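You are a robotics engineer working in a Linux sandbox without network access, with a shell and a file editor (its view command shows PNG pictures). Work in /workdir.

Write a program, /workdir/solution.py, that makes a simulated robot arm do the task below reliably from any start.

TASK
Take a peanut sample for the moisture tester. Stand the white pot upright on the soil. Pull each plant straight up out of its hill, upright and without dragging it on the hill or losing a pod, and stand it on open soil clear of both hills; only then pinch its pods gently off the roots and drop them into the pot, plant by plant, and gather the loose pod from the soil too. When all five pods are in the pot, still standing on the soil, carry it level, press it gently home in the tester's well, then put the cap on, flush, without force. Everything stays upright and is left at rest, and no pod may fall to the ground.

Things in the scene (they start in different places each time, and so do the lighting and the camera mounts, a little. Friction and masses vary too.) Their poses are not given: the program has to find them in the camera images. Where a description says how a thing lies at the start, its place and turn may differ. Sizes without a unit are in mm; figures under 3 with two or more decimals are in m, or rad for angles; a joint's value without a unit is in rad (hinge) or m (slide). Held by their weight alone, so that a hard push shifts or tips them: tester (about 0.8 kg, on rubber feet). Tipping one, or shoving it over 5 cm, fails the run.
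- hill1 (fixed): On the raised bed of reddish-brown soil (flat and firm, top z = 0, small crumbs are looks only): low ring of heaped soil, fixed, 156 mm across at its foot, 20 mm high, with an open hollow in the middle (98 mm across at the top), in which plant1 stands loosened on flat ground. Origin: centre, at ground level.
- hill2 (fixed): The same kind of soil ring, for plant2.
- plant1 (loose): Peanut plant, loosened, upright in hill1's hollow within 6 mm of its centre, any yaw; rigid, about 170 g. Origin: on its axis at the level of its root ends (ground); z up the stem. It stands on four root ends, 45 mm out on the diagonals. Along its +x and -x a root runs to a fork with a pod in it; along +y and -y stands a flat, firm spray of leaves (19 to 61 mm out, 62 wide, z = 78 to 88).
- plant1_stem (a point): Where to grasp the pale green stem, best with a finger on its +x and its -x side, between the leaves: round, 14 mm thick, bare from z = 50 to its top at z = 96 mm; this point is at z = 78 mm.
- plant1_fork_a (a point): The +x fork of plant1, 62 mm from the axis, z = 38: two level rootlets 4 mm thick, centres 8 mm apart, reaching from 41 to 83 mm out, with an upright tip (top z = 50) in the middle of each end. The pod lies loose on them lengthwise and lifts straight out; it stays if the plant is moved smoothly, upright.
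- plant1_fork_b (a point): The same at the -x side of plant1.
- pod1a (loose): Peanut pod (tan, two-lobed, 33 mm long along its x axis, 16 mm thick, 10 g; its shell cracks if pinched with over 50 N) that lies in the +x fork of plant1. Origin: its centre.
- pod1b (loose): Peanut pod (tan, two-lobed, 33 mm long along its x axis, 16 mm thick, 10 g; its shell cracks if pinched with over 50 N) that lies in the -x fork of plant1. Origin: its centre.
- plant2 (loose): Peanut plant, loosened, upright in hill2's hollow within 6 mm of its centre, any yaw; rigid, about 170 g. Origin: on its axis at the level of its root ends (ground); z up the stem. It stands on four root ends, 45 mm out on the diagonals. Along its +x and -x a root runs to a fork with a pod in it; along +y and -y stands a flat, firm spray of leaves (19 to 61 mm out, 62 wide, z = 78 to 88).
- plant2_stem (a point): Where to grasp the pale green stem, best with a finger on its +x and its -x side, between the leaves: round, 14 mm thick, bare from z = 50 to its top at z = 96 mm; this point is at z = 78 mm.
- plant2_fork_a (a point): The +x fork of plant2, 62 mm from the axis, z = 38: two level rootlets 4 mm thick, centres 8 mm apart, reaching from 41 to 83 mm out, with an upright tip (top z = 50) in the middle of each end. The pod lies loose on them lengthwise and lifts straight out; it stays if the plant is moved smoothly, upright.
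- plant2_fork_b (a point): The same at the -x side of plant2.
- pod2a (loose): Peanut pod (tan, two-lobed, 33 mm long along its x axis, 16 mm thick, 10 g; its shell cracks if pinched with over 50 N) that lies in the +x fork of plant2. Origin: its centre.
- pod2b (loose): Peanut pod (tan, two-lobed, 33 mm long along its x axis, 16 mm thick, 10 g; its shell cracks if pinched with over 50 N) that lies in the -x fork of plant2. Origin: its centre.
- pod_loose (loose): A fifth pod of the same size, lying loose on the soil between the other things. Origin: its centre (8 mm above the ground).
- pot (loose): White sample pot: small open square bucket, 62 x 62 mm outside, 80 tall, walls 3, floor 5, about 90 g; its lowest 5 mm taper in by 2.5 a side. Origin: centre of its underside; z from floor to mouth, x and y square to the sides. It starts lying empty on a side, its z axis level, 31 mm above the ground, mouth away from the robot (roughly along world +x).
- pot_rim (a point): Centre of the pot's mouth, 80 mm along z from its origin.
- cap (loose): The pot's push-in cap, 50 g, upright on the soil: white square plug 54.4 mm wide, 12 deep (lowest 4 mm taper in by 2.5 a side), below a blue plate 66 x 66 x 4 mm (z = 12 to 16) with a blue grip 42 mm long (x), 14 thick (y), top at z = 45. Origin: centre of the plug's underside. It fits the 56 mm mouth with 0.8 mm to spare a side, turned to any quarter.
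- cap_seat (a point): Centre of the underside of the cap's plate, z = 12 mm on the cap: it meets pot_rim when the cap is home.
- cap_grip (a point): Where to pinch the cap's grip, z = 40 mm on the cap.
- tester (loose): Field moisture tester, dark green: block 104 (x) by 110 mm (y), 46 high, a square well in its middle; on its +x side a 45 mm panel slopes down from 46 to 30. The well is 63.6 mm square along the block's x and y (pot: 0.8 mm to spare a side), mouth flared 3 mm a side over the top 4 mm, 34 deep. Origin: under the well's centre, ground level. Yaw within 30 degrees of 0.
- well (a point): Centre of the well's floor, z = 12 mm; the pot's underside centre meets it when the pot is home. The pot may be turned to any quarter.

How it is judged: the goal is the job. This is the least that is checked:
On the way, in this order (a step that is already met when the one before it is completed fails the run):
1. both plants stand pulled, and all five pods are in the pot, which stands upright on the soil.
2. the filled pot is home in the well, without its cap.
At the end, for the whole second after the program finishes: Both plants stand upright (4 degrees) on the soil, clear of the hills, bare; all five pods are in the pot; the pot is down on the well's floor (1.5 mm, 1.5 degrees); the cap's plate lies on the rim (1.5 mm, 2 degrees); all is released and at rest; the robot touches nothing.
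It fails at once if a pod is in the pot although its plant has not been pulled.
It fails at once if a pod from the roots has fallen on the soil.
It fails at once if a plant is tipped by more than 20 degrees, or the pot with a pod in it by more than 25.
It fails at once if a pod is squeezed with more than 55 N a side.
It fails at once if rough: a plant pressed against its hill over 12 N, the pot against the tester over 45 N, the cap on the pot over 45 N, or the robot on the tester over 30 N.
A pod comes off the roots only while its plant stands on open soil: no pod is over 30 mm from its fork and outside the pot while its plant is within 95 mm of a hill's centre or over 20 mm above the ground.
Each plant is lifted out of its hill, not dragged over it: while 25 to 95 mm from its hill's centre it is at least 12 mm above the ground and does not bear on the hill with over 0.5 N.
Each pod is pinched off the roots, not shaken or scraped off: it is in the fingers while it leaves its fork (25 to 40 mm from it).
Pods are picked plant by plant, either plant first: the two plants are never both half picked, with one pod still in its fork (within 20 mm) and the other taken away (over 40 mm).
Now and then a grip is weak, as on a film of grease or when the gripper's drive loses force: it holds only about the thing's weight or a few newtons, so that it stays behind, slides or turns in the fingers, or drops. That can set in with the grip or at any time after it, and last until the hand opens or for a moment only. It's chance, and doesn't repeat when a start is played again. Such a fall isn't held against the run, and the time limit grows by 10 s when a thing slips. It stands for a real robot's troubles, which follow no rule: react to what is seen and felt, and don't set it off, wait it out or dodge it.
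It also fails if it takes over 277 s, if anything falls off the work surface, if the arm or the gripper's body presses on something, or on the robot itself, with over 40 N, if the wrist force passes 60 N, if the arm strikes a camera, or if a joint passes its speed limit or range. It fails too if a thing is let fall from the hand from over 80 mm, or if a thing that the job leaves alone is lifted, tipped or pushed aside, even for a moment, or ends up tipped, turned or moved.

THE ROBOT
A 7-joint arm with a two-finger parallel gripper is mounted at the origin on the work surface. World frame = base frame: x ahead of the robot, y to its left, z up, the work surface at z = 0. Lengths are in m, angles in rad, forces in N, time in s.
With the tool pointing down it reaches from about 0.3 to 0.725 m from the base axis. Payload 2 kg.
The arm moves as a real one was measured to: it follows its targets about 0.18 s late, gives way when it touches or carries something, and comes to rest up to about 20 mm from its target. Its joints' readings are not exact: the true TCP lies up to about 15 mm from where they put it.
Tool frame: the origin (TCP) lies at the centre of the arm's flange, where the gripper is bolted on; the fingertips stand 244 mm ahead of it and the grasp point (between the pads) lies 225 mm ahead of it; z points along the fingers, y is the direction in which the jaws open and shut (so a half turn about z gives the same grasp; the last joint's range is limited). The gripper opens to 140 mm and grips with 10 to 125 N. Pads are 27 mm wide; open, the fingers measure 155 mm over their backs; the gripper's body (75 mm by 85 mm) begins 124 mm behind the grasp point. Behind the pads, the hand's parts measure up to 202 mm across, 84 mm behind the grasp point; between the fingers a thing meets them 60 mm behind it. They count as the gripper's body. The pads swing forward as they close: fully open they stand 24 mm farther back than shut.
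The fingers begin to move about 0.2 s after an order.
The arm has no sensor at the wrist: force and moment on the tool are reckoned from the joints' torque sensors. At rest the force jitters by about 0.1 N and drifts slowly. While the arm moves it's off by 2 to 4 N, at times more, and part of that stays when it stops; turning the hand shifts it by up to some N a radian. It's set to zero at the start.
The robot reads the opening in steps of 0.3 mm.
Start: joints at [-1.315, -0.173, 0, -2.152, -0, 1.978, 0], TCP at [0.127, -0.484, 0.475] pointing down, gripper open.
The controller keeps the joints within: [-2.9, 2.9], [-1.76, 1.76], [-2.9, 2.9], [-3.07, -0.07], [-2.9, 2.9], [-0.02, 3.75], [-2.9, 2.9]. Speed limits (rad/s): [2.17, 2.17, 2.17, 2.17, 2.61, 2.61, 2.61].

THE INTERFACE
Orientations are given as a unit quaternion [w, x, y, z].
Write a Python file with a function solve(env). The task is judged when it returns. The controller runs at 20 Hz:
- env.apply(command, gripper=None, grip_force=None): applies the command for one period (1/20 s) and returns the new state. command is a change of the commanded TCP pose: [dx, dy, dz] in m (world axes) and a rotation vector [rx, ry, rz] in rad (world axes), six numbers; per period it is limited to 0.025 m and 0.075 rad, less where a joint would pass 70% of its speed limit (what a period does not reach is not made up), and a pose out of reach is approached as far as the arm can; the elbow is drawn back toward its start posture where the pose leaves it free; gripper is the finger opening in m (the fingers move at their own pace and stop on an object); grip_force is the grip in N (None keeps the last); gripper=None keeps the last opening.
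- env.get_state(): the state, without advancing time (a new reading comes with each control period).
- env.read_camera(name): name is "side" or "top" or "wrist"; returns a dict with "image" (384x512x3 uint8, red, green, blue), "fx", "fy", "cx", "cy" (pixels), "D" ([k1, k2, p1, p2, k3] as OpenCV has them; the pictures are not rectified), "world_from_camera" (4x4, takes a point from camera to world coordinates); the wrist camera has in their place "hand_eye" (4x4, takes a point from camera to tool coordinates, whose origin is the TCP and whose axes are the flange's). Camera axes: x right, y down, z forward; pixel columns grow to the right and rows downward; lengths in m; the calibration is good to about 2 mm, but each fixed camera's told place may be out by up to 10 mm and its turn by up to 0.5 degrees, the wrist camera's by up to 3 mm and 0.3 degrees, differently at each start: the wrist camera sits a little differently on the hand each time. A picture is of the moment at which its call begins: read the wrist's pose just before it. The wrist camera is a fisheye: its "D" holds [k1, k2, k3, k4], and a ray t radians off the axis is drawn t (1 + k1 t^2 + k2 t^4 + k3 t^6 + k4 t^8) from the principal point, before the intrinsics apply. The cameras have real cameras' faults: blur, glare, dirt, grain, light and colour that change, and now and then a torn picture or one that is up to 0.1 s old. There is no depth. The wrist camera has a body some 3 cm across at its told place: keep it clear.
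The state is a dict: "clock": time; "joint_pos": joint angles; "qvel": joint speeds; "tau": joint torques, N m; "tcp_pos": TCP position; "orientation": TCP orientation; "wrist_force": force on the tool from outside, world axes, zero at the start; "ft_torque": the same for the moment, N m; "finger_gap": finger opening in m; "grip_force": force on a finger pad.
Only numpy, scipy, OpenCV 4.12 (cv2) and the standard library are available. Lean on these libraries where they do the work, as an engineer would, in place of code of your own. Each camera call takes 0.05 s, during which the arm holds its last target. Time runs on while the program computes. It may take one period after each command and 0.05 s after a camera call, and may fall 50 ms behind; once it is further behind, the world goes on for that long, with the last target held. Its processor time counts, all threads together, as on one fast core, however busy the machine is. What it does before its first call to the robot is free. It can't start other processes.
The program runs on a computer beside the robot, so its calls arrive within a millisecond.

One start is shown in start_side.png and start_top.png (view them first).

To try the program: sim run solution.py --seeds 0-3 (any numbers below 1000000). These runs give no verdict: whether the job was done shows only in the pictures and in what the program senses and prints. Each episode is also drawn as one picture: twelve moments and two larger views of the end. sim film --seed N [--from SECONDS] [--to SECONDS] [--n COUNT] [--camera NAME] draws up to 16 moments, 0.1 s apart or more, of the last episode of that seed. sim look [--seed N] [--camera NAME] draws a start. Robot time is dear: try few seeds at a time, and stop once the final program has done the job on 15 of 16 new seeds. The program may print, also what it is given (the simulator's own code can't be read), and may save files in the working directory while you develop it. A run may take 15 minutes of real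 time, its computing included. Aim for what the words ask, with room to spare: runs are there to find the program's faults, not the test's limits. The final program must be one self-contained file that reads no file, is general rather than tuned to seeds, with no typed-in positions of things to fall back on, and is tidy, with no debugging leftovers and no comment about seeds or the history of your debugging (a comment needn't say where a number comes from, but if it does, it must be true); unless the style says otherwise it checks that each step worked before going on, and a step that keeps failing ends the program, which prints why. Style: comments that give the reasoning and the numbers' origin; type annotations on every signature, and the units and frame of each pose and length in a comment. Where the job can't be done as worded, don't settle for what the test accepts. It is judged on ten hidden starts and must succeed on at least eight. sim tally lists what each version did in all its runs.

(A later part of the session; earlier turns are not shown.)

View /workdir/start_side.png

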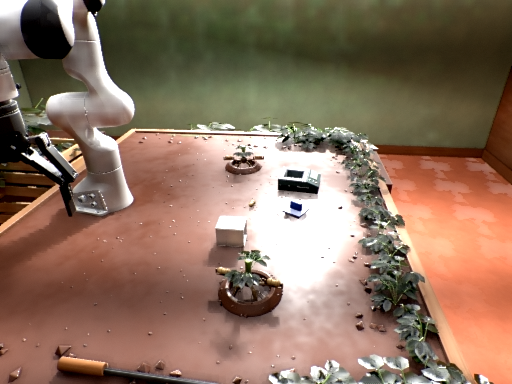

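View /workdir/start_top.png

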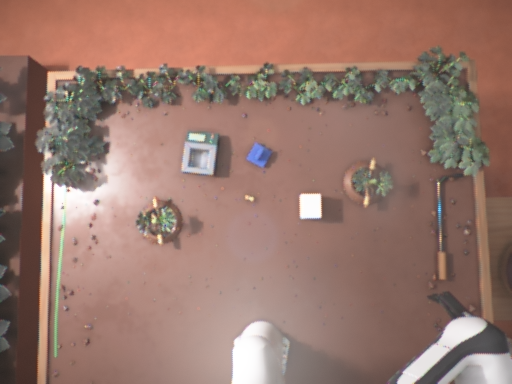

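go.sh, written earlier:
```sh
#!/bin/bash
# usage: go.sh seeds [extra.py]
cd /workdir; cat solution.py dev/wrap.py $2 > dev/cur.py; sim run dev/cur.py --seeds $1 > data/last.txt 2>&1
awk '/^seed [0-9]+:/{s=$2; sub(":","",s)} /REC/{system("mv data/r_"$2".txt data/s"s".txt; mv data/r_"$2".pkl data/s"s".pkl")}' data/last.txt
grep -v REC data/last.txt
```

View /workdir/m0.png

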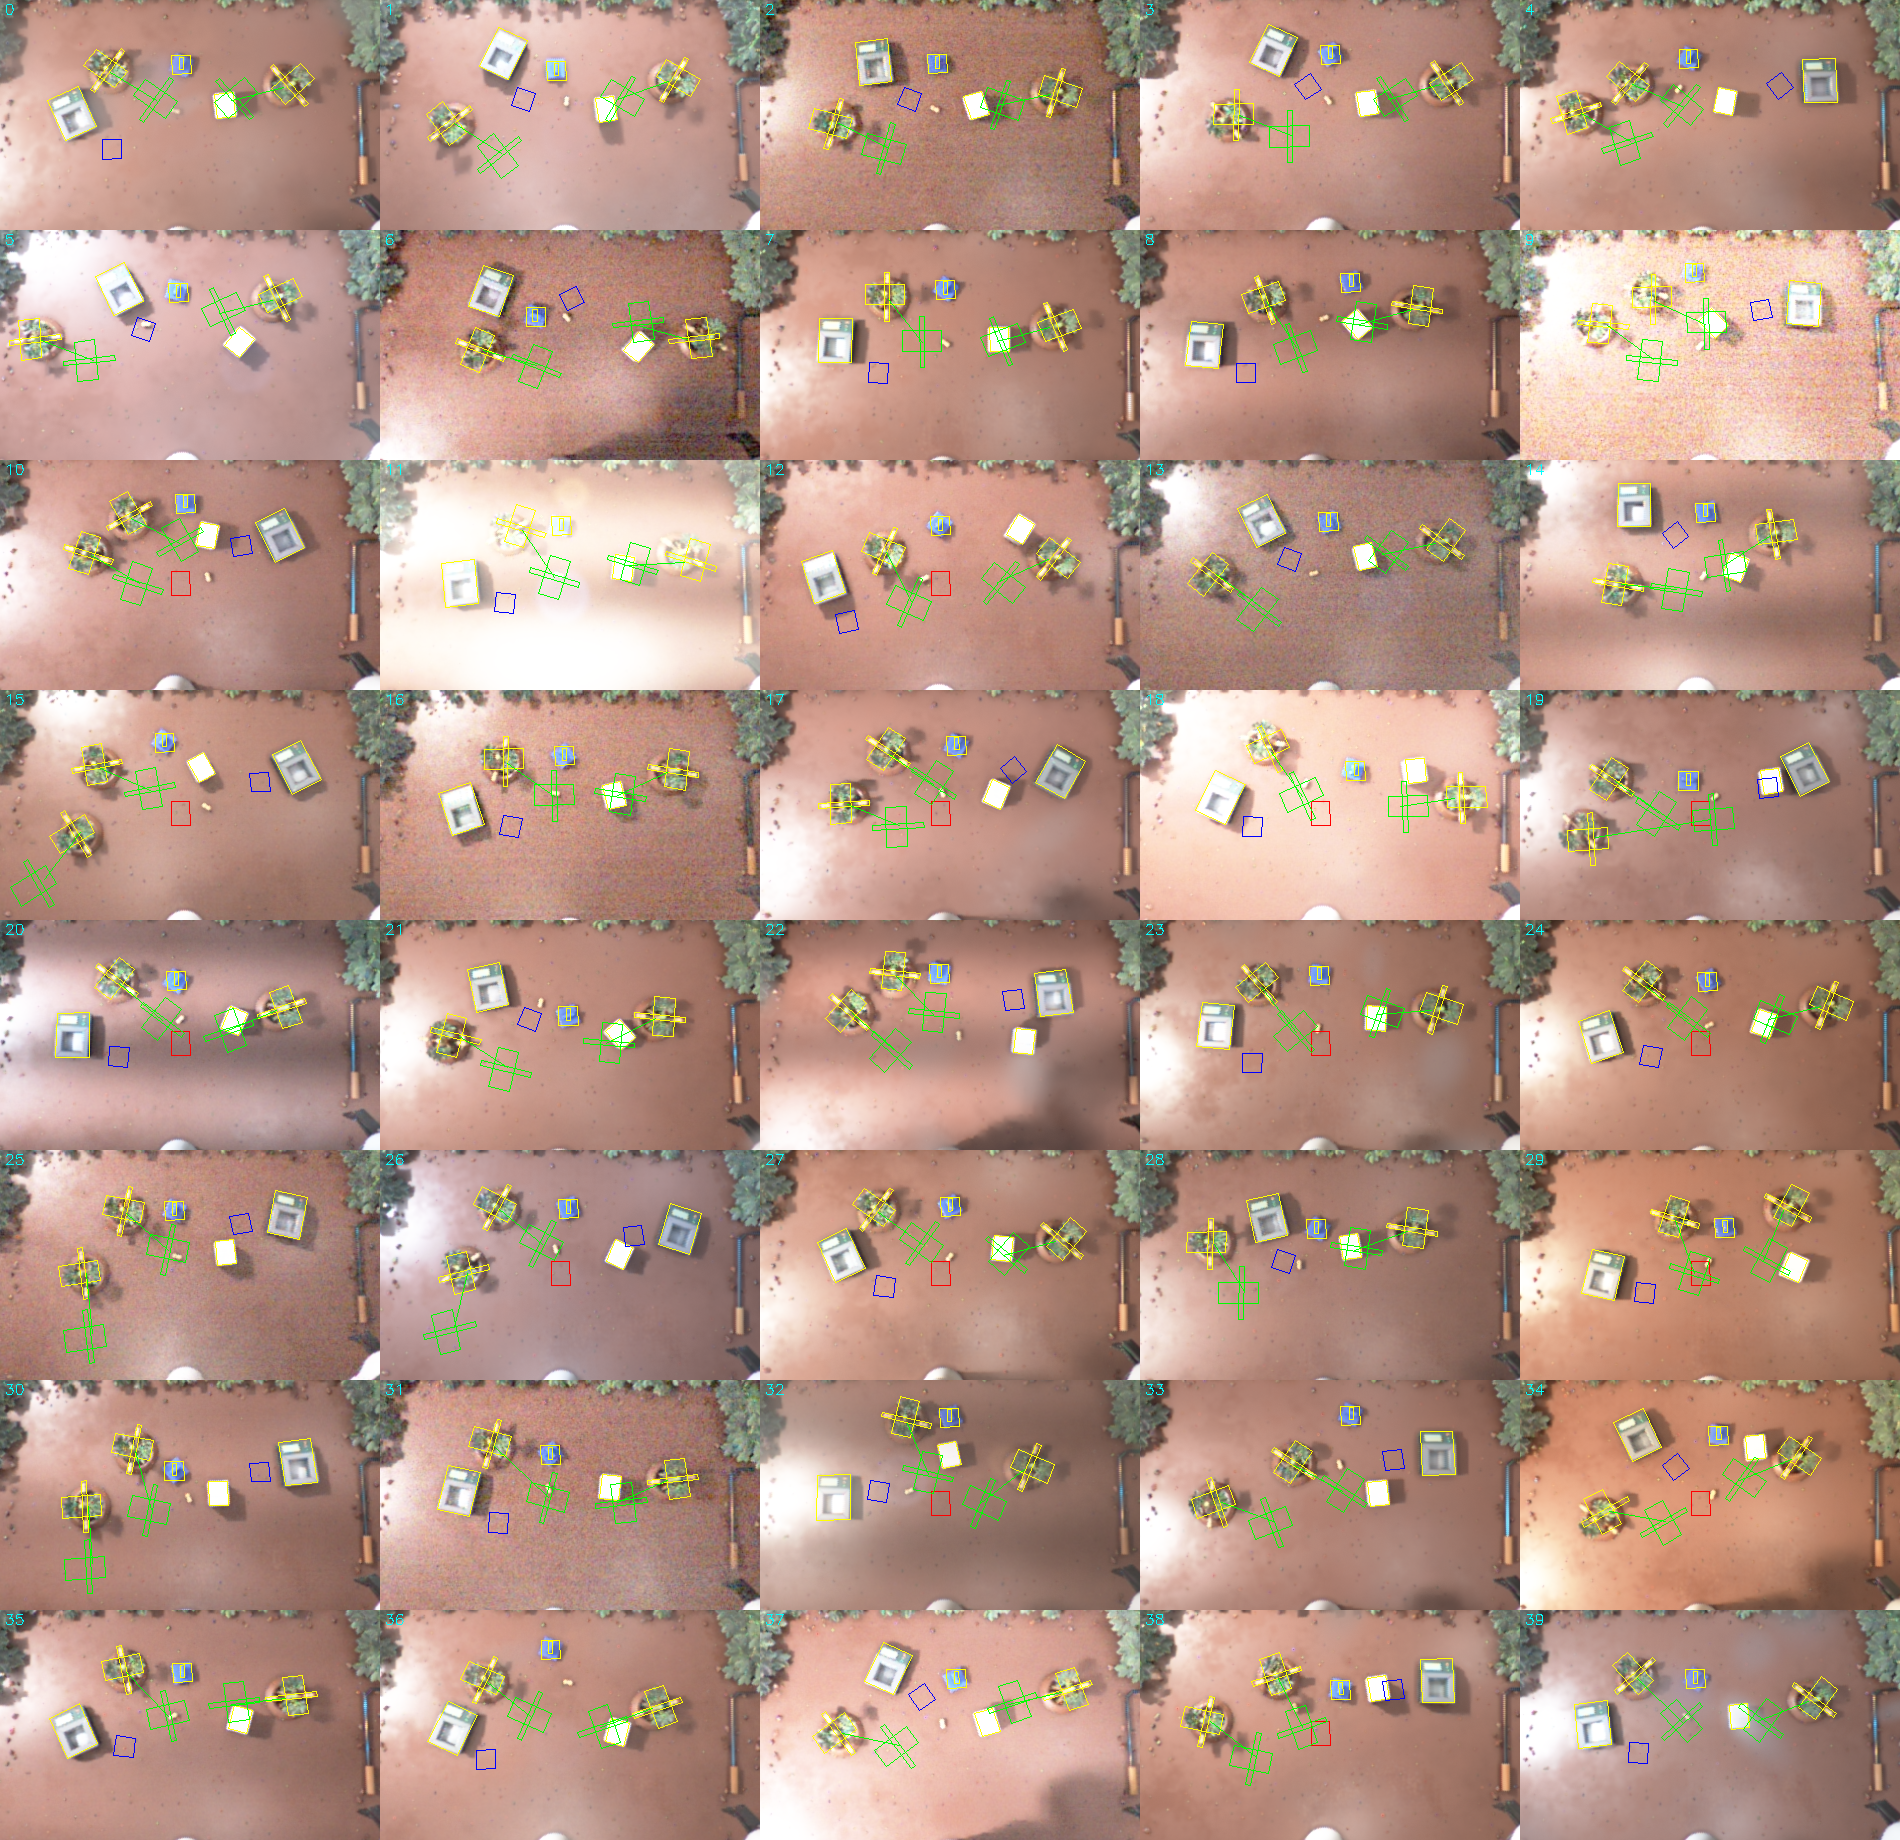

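```bash
cd /workdir; time dev/go.sh 1; cat data/s1.txt
```

```text
seed 1: stopped at 234.32 s: the program stopped with an error, or used up its computing time (234.32 s, 9.03 s of it while the program computed)
  peaks (forces smoothed over 0.04 s; joint_speed as a share of its limit): {'wrist_N': 17.54, 'joint_speed': 0.72}
  printed:
    Traceback (most recent call last):
      File "/workdir/dev/cur.py", line 1314, in solve
        open(f'data/r_{tag}.txt','w').write('\n'.join(_R['ev'])+'\n'); _pk.dump(_R,open(f'data/r_{tag}.pkl','wb'))
                                                                       ~~~~~~~~^^^^^^^^^^^^^^^^^^^^^^^^^^^^^^^^^^^
    OSError: [Errno 27] File too large
    39.7 s: done, stand the pot up
    58.5 s: done, pull plant 1
    73.2 s: done, pick pod 1 of plant 1
    91.9 s: done, pick pod 2 of plant 1
    109.7 s: done, pull plant 2
    125.4 s: done, pick pod 1 of plant 2
    138.0 s: done, pick pod 2 of plant 2
    149.7 s: done, gather the loose pod
    171.1 s: setback, the pot stuck 4 mm short of home
    183.0 s: setback, the pot slid in the fingers
    191.7 s: setback, the pot slid in the fingers
    214.2 s: done, put the pot in the tester
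    234.3 s: done, put the cap on
seed 1 drawn, picture: /workdir/pics/film_7_1.png
1 run
   0.0 init cpu1.03 cap[597.5  30.6] tester[635.1 222.7] pot[ 456.8 -131.2] plant 1[410.5 388. ] plant 2[ 543.8 -371. ]
  14.7 mount [-85.8   7.2  20.9] cpu1.78
  14.7   locate turned_cap_shape v[2] [614.2   4.6   8. ] y0.7 t0.0 q0.65 cpu1.44
  14.7   locate turned_cap_shape v[2] [614.1   4.6   8.6] y0.8 t0.0 q0.65 cpu0.03
  14.7   locate turned_cap_shape v[3] [615.4  11.2  14.1] y0.9 t0.0 q0.61 cpu0.51
  14.7   locate turned_cap_shape v[5] [612.6   9.    5.8] y1.2 t0.0 q0.60 cpu0.68
  14.7   locate turned_cap_shape v[6] [604.2   6.7   7.3] y1.1 t0.0 q0.50 cpu0.66
  14.7   locate tester_shape v[3] [646.1 197.3   2.1] y-27.1 t0.0 q0.69 cpu0.17
  14.7   locate tester_shape v[2] [644.8 194.4  -0.5] y-26.5 t0.0 q0.60 cpu0.04
  14.7   locate tester_shape v[3] [646.1 197.3   2.3] y-27.1 t0.0 q0.69 cpu0.03
  14.7   locate lying_pot_shape v[1] [ 459.6 -158.6    0.2] y5.3 t0.0 q0.57 cpu1.17
  14.7   locate lying_pot_shape v[0] [ 456.1 -164.1    4.2] y5.0 t0.0 q0.69 cpu0.61
  14.7   locate lying_pot_shape v[1] [ 459.6 -158.6    0.2] y5.3 t0.0 q0.56 cpu0.04
  14.7   locate lying_pot_shape v[2] [ 465.3 -164.1    2.7] y5.2 t0.0 q0.56 cpu0.05
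  14.7   locate lying_pot_shape v[6] [ 459.4 -158.2    2.2] y5.8 t0.0 q0.69 cpu0.04
  14.7   locate plant_shape v[4] [431.7 370.6   1.1] y-50.8 t0.0 q0.55 cpu1.29
  14.7   locate plant_shape v[3] [425.1 369.6  -8.5] y-50.8 t0.0 q0.55 cpu0.03
  14.7   locate plant_shape v[4] [431.6 370.5   1.6] y-50.8 t0.0 q0.55 cpu0.03
  14.7   locate plant_shape v[0] [ 551.3 -399.8   -3.5] y-33.2 t0.0 q0.52 cpu0.59
  14.7   locate plant_shape v[0] [ 551.8 -400.3   -5.2] y-33.4 t0.0 q0.52 cpu0.04
  14.7 calib n13 [ 0.8  6.1  4.8  6.4 15.7 -3.8  0.3] cpu0.51
  14.7   locate turned_cap_shape v[2] [612.8  18.2   0.3] y0.7 t0.0 q0.60 cpu0.03
  14.7   locate tester_shape v[3] [642.  207.8   0. ] y-27.3 t0.0 q0.68 cpu0.03
  14.7   locate lying_pot_shape v[1] [ 462.2 -149.2   -0. ] y5.1 t0.0 q0.63 cpu0.04
  14.7   locate plant_shape v[4] [421.8 378.3  -0.1] y-51.2 t0.0 q0.57 cpu0.03
  14.7   locate plant_shape v[0] [ 554.9 -386.9   -0. ] y-34.0 t0.0 q0.55 cpu0.03
  14.7   locate pod_shape v[-1, -1] [495.4 -19.    7.8] y-6.3 t0.0 q0.76 cpu1.40
  14.7   locate pod_shape v[-1] [586.5 578.1   8. ] y-44.7 t0.0 q0.48 cpu0.62
  14.7   locate pod_shape v[-1] [ 621.9 -625.3    8.1] y103.9 t0.0 q0.60 cpu0.59
  14.7   locate pod_shape v[-1] [ 290.1 -620.8    7.9] y76.0 t0.0 q0.30 cpu0.76
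  14.7   locate pod_shape v[-1] [ 257.9 -623.     8.1] y-46.3 t0.0 q0.29 cpu0.11
  14.7 plan_standing ('[ 2.  0. 33.] y0.0 t35.5', '[500. 120.   0.] y70.8 t0.0') cpu0.11
  14.7 plan_standing ('[ 2.  0. 33.] y0.0 t35.5', '[500. 120.   0.] y70.8 t0.0') cpu0.12
  19.5   locate lying_pot_shape v[7] [ 461.5 -149.7    1.5] y5.2 t0.0 q0.75 cpu0.72
  22.1 settle(0.002,) 1.60s [-6.5 -0.5 -2. ] [ 0.  -0.9  0.3]
  24.9 settle() 1.60s [ 0.7 -0.3 -1.2] [ 0.1 -0.5  0.1]
  25.8 close gap 61.4 F 40.2 [-1.8  0.2 -1.7] [ 0.1 -0.3  0.1]
  25.8 grasp pot held [17.9 -0.  25.8] y0.1 t35.2
  32.5 settle(0.002,) 1.60s [0.  2.3 0.3] [ 1.2 -0.3  0.5]
  33.9 press 0.9s thing [499.8 124.4   2. ] y71.5 t1.4
  39.6 settle(0.004,) 1.60s [-2.7 -4.1  1.9] [ 0.9 -3.2  2.5]
  39.7   locate pot_shape v[8] [498.7 127.6   3.5] y70.7 t0.0 q0.63 cpu0.53
  39.7 ## 39.7 s: done, stand the pot up
  42.8 settle(0.004,) 1.60s [-4.  -0.7 -4. ] [ 2.1 -1.1  0.4]
  42.9   locate plant_shape v[9] [421.8 378.6  -0.3] y-51.1 t0.0 q0.57 cpu0.43
  42.9 plan_plant [340. 200.   0.] y-51.1 t0.0 h0.036 cpu0.01
  44.9 settle(0.002,) 1.60s [-0.7  0.  -4.5] [ 1.3 -1.3  1.2]
  47.2 settle() 1.60s [ 0.6  1.1 -0.9] [ 0.5 -0.7  1.2]
  48.2 close gap 11.7 F 48.6 [ 2.   2.5 -0.3] [ 0.6 -1.1  1.3]
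  48.2 grasp plant 1 held [-4.9 -0.  77.6] y91.3 t1.3
  51.0 settle(0.002,) 1.60s [1.9 1.2 1.6] [ 1.  -1.2  0.4]
  55.3 settle(0.002,) 1.60s [-0.3 -0.6  3. ] [ 0.4 -0.3 -0.1]
  57.3 press 1.0s thing [342.2 201.8   0.4] y-50.9 t0.5
  58.5 ## 58.5 s: done, pull plant 1
  62.1 settle(0.004,) 1.60s [ 0.4 -2.2  0.5] [-1.9 -0.7  0.7]
  62.2   locate pod_shape v[21] [382.3 153.2  47. ] y-50.8 t0.0 q0.65 cpu0.52
  64.2 settle(0.002,) 1.60s [ 1.1 -2.4 -0.3] [-1.8 -0.6  1. ]
  66.7 settle() 1.60s [ 1.  -0.9 -1.4] [-1.3 -0.4  1.4]
  67.5 close gap 14.2 F 14.5 [ 1.8 -2.7 -1.3] [-1.9 -0.6  1.7]
  67.5 grasp pod held [-3.5 -0.   9.6] y1.7 t2.0
  70.8 settle(0.002,) 1.60s [1.2 0.2 0.2] [-0.3 -1.1  0.6]
  73.2 ## 73.2 s: done, pick pod 1 of plant 1
  78.0 settle(0.004,) 1.60s [-5.9 -1.3 -0.7] [ 0.1  4.7 -0.8]
  78.2   locate pod_shape v[22] [302.2 249.   46.9] y-46.4 t0.0 q0.54 cpu0.37
  80.1 settle(0.002,) 1.60s [-7.5 -3.6 -3.6] [-1.2  5.2 -0.5]
  82.6 settle() 1.60s [-7.1 -3.5 -6.2] [-1.5  4.5 -0.3]
  83.4 close gap 14.5 F 14.5 [-7.2 -3.5 -6.2] [-1.5  4.5 -0.3]
  83.4 grasp pod held [-2.6 -0.   4.2] y179.8 t4.8
  89.3 settle(0.002,) 1.60s [-0.1  0.  -3.1] [-0.1 -0.9 -0.2]
  91.9 ## 91.9 s: done, pick pod 2 of plant 1
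  95.8 settle(0.004,) 1.60s [-1.1 -3.2 -4.4] [-0.9  1.2  0.2]
  95.9   locate plant_shape v[23] [ 556.2 -387.    -0.4] y-33.9 t0.0 q0.57 cpu0.36
  95.9 plan_plant [ 520. -200.    0.] y-33.9 t0.0 h0.036 cpu0.00
  97.9 settle(0.002,) 1.60s [ 3.3 -1.8  0.1] [-0.5  0.3  0.1]
 100.3 settle() 1.60s [ 0.5 -0.7  0.2] [-0.2  0.1 -0. ]
 101.3 close gap 11.4 F 48.6 [-0.  -1.8  0.4] [-0.7  0.4 -0. ]
 101.3 grasp plant 2 held [-2.6 -0.  78.4] y-90.0 t0.8
 108.5 press 0.9s thing [ 518.1 -203.8   -0.1] y-33.8 t0.8
 109.7 ## 109.7 s: done, pull plant 2
 113.3 settle(0.004,) 1.60s [1.4 0.4 0.4] [ 0.7 -2.1 -0.6]
 113.5   locate pod_shape v[36] [ 568.9 -239.6   47. ] y-34.1 t0.0 q0.44 cpu0.39
 115.4 settle(0.002,) 1.60s [2.3 0.5 0.9] [ 1.3 -1.5 -1. ]
 117.9 settle() 1.60s [ 1.7  0.7 -0.3] [ 1.1 -1.2 -1. ]
 118.7 close gap 14.2 F 14.5 [ 1.7  0.7 -0.3] [ 1.1 -1.2 -1. ]
 118.7 grasp pod held [-1.  -0.  10.6] y-1.0 t1.6
 124.3 settle(0.003,) 1.60s [-3.1 -0.5  0.7] [-0.2 -0.1 -0. ]
 125.4 ## 125.4 s: done, pick pod 1 of plant 2
 127.3   locate pod_shape v[37] [ 464.9 -170.6   47. ] y-38.5 t0.0 q0.44 cpu0.54
 130.9 settle() 1.60s [ 0.6 -0.2 -0.7] [ 0.2  0.  -0. ]
 131.7 close gap 14.2 F 14.6 [ 0.5 -0.5 -0.8] [ 0.3 -0.  -0.1]
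 131.7 grasp pod held [-0.6 -0.  10.2] y-0.1 t0.3
 135.6 settle(0.002,) 1.60s [-3.9  0.7 -0.7] [-0.1  0.  -0.2]
 138.0 ## 138.0 s: done, pick pod 2 of plant 2
 139.5   locate pod_shape v[38] [495.5 -19.    7.7] y-6.3 t0.0 q0.70 cpu0.34
 143.1 settle() 1.60s [ 0.5 -0.1 -1.4] [ 0.3  0.1 -0.2]
 143.9 close gap 14.2 F 14.8 [ 0.5  0.3 -1.5] [ 0.4  0.1 -0.2]
 143.9 grasp loose pod held [-0.4 -0.  12. ] y-0.2 t0.4
 147.4 settle(0.002,) 1.40s [-1.5 -0.1  0.9] [-0.1 -0.2 -0.2]
 149.7 ## 149.7 s: done, gather the loose pod
 153.1 settle(0.004,) 1.60s [-2.5  2.1 -2.4] [ 0.8  1.4 -0.1]
 153.2   locate tester_shape v[39] [642.4 208.2  -0.6] y-27.0 t0.0 q0.62 cpu0.59
 155.7   locate pot_shape v[40] [499.5 126.    3.4] y70.9 t0.0 q0.61 cpu0.54
 158.9 settle() 1.60s [0.4 0.4 0.2] [-0.7 -0.4  0.2]
 159.8 close gap 60.5 F 42.4 [0.6 0.5 0.6] [-0.7 -0.4  0.2]
 159.8 grasp pot held [-1.1 -0.  62.6] y-89.8 t0.8
 164.9 settle(0.002,) 1.60s [-3.2  0.1 -4.5] [-0.2  0.2 -0.1]
 165.3 true_up held [-1.3 -0.9 62.6] y-89.7 t0.7
 167.3 settle() 1.60s [-0.7  0.3 -2.2] [-0.4  0.1  0.1]
 169.4 press 2.1s thing [642.4 208.7  15.6] y63.0 t0.3
 171.1 press 1.7s thing [642.5 209.   15.8] y62.4 t0.7
 171.1 ## 171.1 s: setback, the pot stuck 4 mm short of home
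 173.3   locate tester_shape v[52] [642.5 208.3  -0.7] y-27.3 t0.0 q0.54 cpu0.54
 177.1 settle(0.004,) 1.60s [-1.2 -0.7 -1.7] [ 1.9  1.5 -1.2]
 177.3   locate pot_shape v[53] [643.3 206.   15.7] y62.6 t0.7 q0.51 cpu0.54
 179.3 settle(0.002,) 1.60s [-2.1 -0.3 -0.6] [ 1.4  1.9 -0.7]
 181.7 settle() 1.60s [-0.8  0.9 -1.4] [ 0.9  1.2 -0.5]
 182.6 close gap 60.5 F 42.4 [-0.6  1.  -0.9] [ 0.9  1.2 -0.5]
 182.6 grasp pot held [-0.9 -0.  61.1] y-0.5 t1.5
 183.0 see_held v54 [11.3 -0.  60.1] y-0.5 t11.4 cpu0.19
 183.0 ## 183.0 s: setback, the pot slid in the fingers
 185.1   locate tester_shape v[55] [642.9 208.   -0.8] y-27.2 t0.0 q0.53 cpu0.36
 186.1   locate pot_shape v[56] [651.2 222.4  17.1] y62.9 t11.1 q0.49 cpu0.39
 188.0 settle(0.002,) 1.60s [-0.6  0.4  0.3] [ 0.4  1.1 -0. ]
 190.4 settle() 1.60s [ 0.1  0.2 -1.1] [ 0.3  0.6 -0.1]
 191.3 close gap 60.8 F 40.5 [-0.2  1.9 -0.7] [0.4 0.6 0.1]
 191.3 grasp pot held [-1.5 -0.  61. ] y0.0 t0.7
 191.7 see_held v57 [-11.5   0.   70.1] y0.0 t7.8 cpu0.20
 191.7 ## 191.7 s: setback, the pot slid in the fingers
 194.2   locate tester_shape v[58] [641.  206.2  -1.2] y-26.1 t0.0 q0.52 cpu0.54
 197.9 settle(0.004,) 1.60s [0.8 0.9 0.6] [-2.6 -1.9  1.7]
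 198.1   locate pot_shape v[59] [643.  209.3  13. ] y65.5 t2.2 q0.55 cpu0.45
 200.0 settle(0.002,) 1.60s [-0.8  0.1  0.4] [-2.8 -1.6  0.2]
 202.4 settle() 1.60s [ 0.3  0.  -0.5] [-2.2 -1.   0.6]
 203.3 close gap 60.8 F 42.1 [ 0.8 -0.5  0.3] [-2.2 -1.1  0.5]
 203.3 grasp pot held [-2.9 -0.  62.2] y-89.4 t2.4
 206.1 settle(0.002,) 1.60s [0.2 0.  0.5] [-0.5 -0.8  0.3]
 208.3 settle(0.002,) 1.68s [ 0.2 -1.2  0.6] [-0.8 -0.6  0.4]
 208.7 true_up held [-2.9 -0.  62.2] y-89.4 t2.4
 210.8 settle() 1.60s [-0.3  0.3 -0.3] [-0.5 -0.2  0.2]
 213.0 press 2.2s thing [642.2 206.3  13.9] y64.2 t0.4
 214.2 ## 214.2 s: done, put the pot in the tester
 215.4   locate pot_shape v[67] [641.9 206.7  14.1] y64.0 t0.4 q0.54 cpu0.34
 218.0 settle(0.004,) 1.60s [3.7 0.2 4.2] [ 0.9 -0.2 -0.3]
 218.2   locate turned_cap_shape v[68] [612.7  18.2   0.8] y0.5 t0.0 q0.55 cpu0.54
 220.2 settle(0.002,) 1.60s [1.4 0.2 2.2] [ 0.9 -0.2 -0. ]
 222.8 settle() 1.60s [ 0.7 -0.7 -0.3] [0.3 0.  0.2]
 223.7 close gap 12.0 F 39.9 [0.9 0.6 0. ] [0.4 0.  0.3]
 223.7 grasp cap held [-0.9 -0.  40. ] y0.3 t0.4
 228.9 settle(0.002,) 1.60s [-2.8 -0.2 -3.4] [-0.5  0.  -0.1]
 229.2 true_up held [ 0.1  0.3 40.1] y-0.0 t0.4
 231.5 settle() 1.60s [-0.3 -0.3 -1.7] [-0.6 -0.   0.2]
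 232.7 press 1.2s thing [641.7 206.4  81.1] y-25.7 t0.7
 234.3 ## 234.3 s: done, put the cap on

real	12m54.561s
user	0m0.085s
sys	0m0.055s
```

View /workdir/pics/film_7_1.png

```bash
cd /workdir; ls -la --time-style=full-iso data pics dev/cur.py; wc -l solution.py
```

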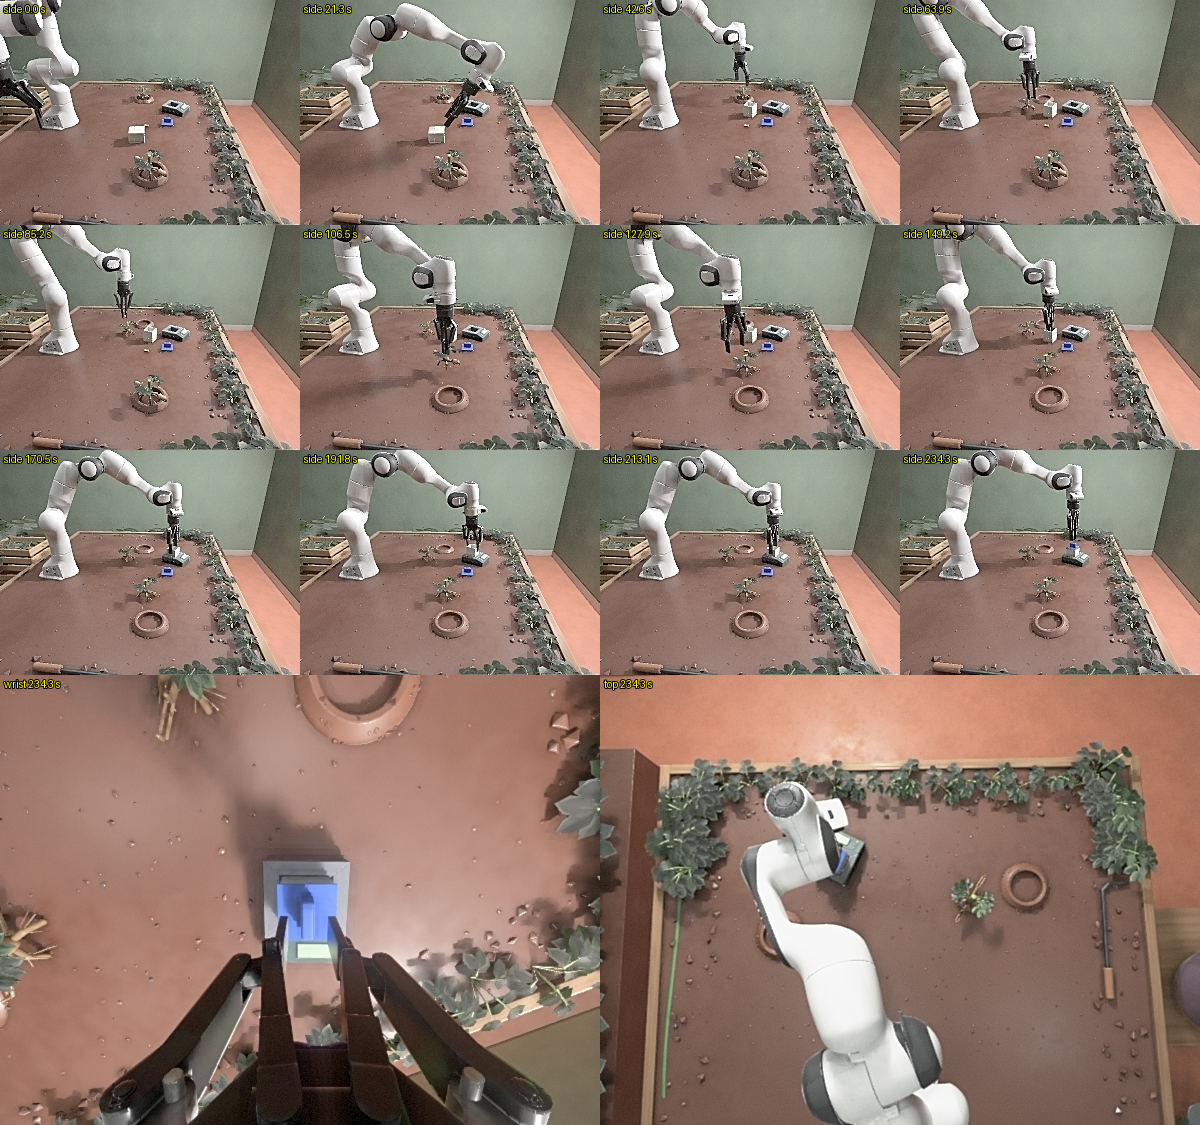

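```text
-rw-r--r-- 1 agent agent 68157 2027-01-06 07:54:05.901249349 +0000 dev/cur.py

data:
total 123280
drwxr-xr-x 2 agent agent     4096 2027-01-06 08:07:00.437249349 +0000 .
drwxr-xr-x 6 agent agent     4096 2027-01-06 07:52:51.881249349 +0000 ..
-rw-r--r-- 1 agent agent      416 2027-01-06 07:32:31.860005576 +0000 arm.npy
-rw-r--r-- 1 agent agent  4720683 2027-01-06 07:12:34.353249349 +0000 e0_19554298.pkl
-rw-r--r-- 1 agent agent  4720683 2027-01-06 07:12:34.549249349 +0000 e0_19554545.pkl
-rw-r--r-- 1 agent agent 24771097 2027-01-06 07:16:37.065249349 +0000 e1_0.pkl
-rw-r--r-- 1 agent agent 24778909 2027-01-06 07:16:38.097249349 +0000 e1_1.pkl
-rw-r--r-- 1 agent agent     1242 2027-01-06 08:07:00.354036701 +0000 last.txt
-rw-r--r-- 1 agent agent   101182 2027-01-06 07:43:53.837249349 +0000 obs.pkl
-rw-r--r-- 1 agent agent 67108864 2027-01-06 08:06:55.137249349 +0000 s1.pkl
-rw-r--r-- 1 agent agent     9900 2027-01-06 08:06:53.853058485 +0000 s1.txt

pics:
total 11904
drwxr-xr-x 2 agent agent    4096 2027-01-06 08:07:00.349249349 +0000 .
drwxr-xr-x 6 agent agent    4096 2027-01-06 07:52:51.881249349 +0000 ..
-rw-r--r-- 1 agent agent 1881020 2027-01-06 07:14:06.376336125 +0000 film_4_0.png
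-rw-r--r-- 1 agent agent 1895811 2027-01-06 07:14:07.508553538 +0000 film_4_1.png
-rw-r--r-- 1 agent agent 2113104 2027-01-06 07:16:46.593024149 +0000 film_6_0.png
-rw-r--r-- 1 agent agent 2053865 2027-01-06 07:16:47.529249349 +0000 film_6_1.png
-rw-r--r-- 1 agent agent 2084683 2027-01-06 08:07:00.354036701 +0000 film_7_1.png
-rw-r--r-- 1 agent agent  236493 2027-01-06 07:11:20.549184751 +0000 look_1.png
-rw-r--r-- 1 agent agent  240388 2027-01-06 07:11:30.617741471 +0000 look_2.png
-rw-r--r-- 1 agent agent  357147 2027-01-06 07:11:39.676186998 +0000 look_3.png
-rw-r--r-- 1 agent agent  285465 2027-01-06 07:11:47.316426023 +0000 look_4.png
-rw-r--r-- 1 agent agent  245297 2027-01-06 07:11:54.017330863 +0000 look_5.png
-rw-r--r-- 1 agent agent  237049 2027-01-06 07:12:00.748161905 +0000 look_6.png
-rw-r--r-- 1 agent agent  255520 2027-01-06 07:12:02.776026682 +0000 look_7.png
-rw-r--r-- 1 agent agent  277642 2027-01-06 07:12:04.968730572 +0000 look_8.png
1269 solution.py
```

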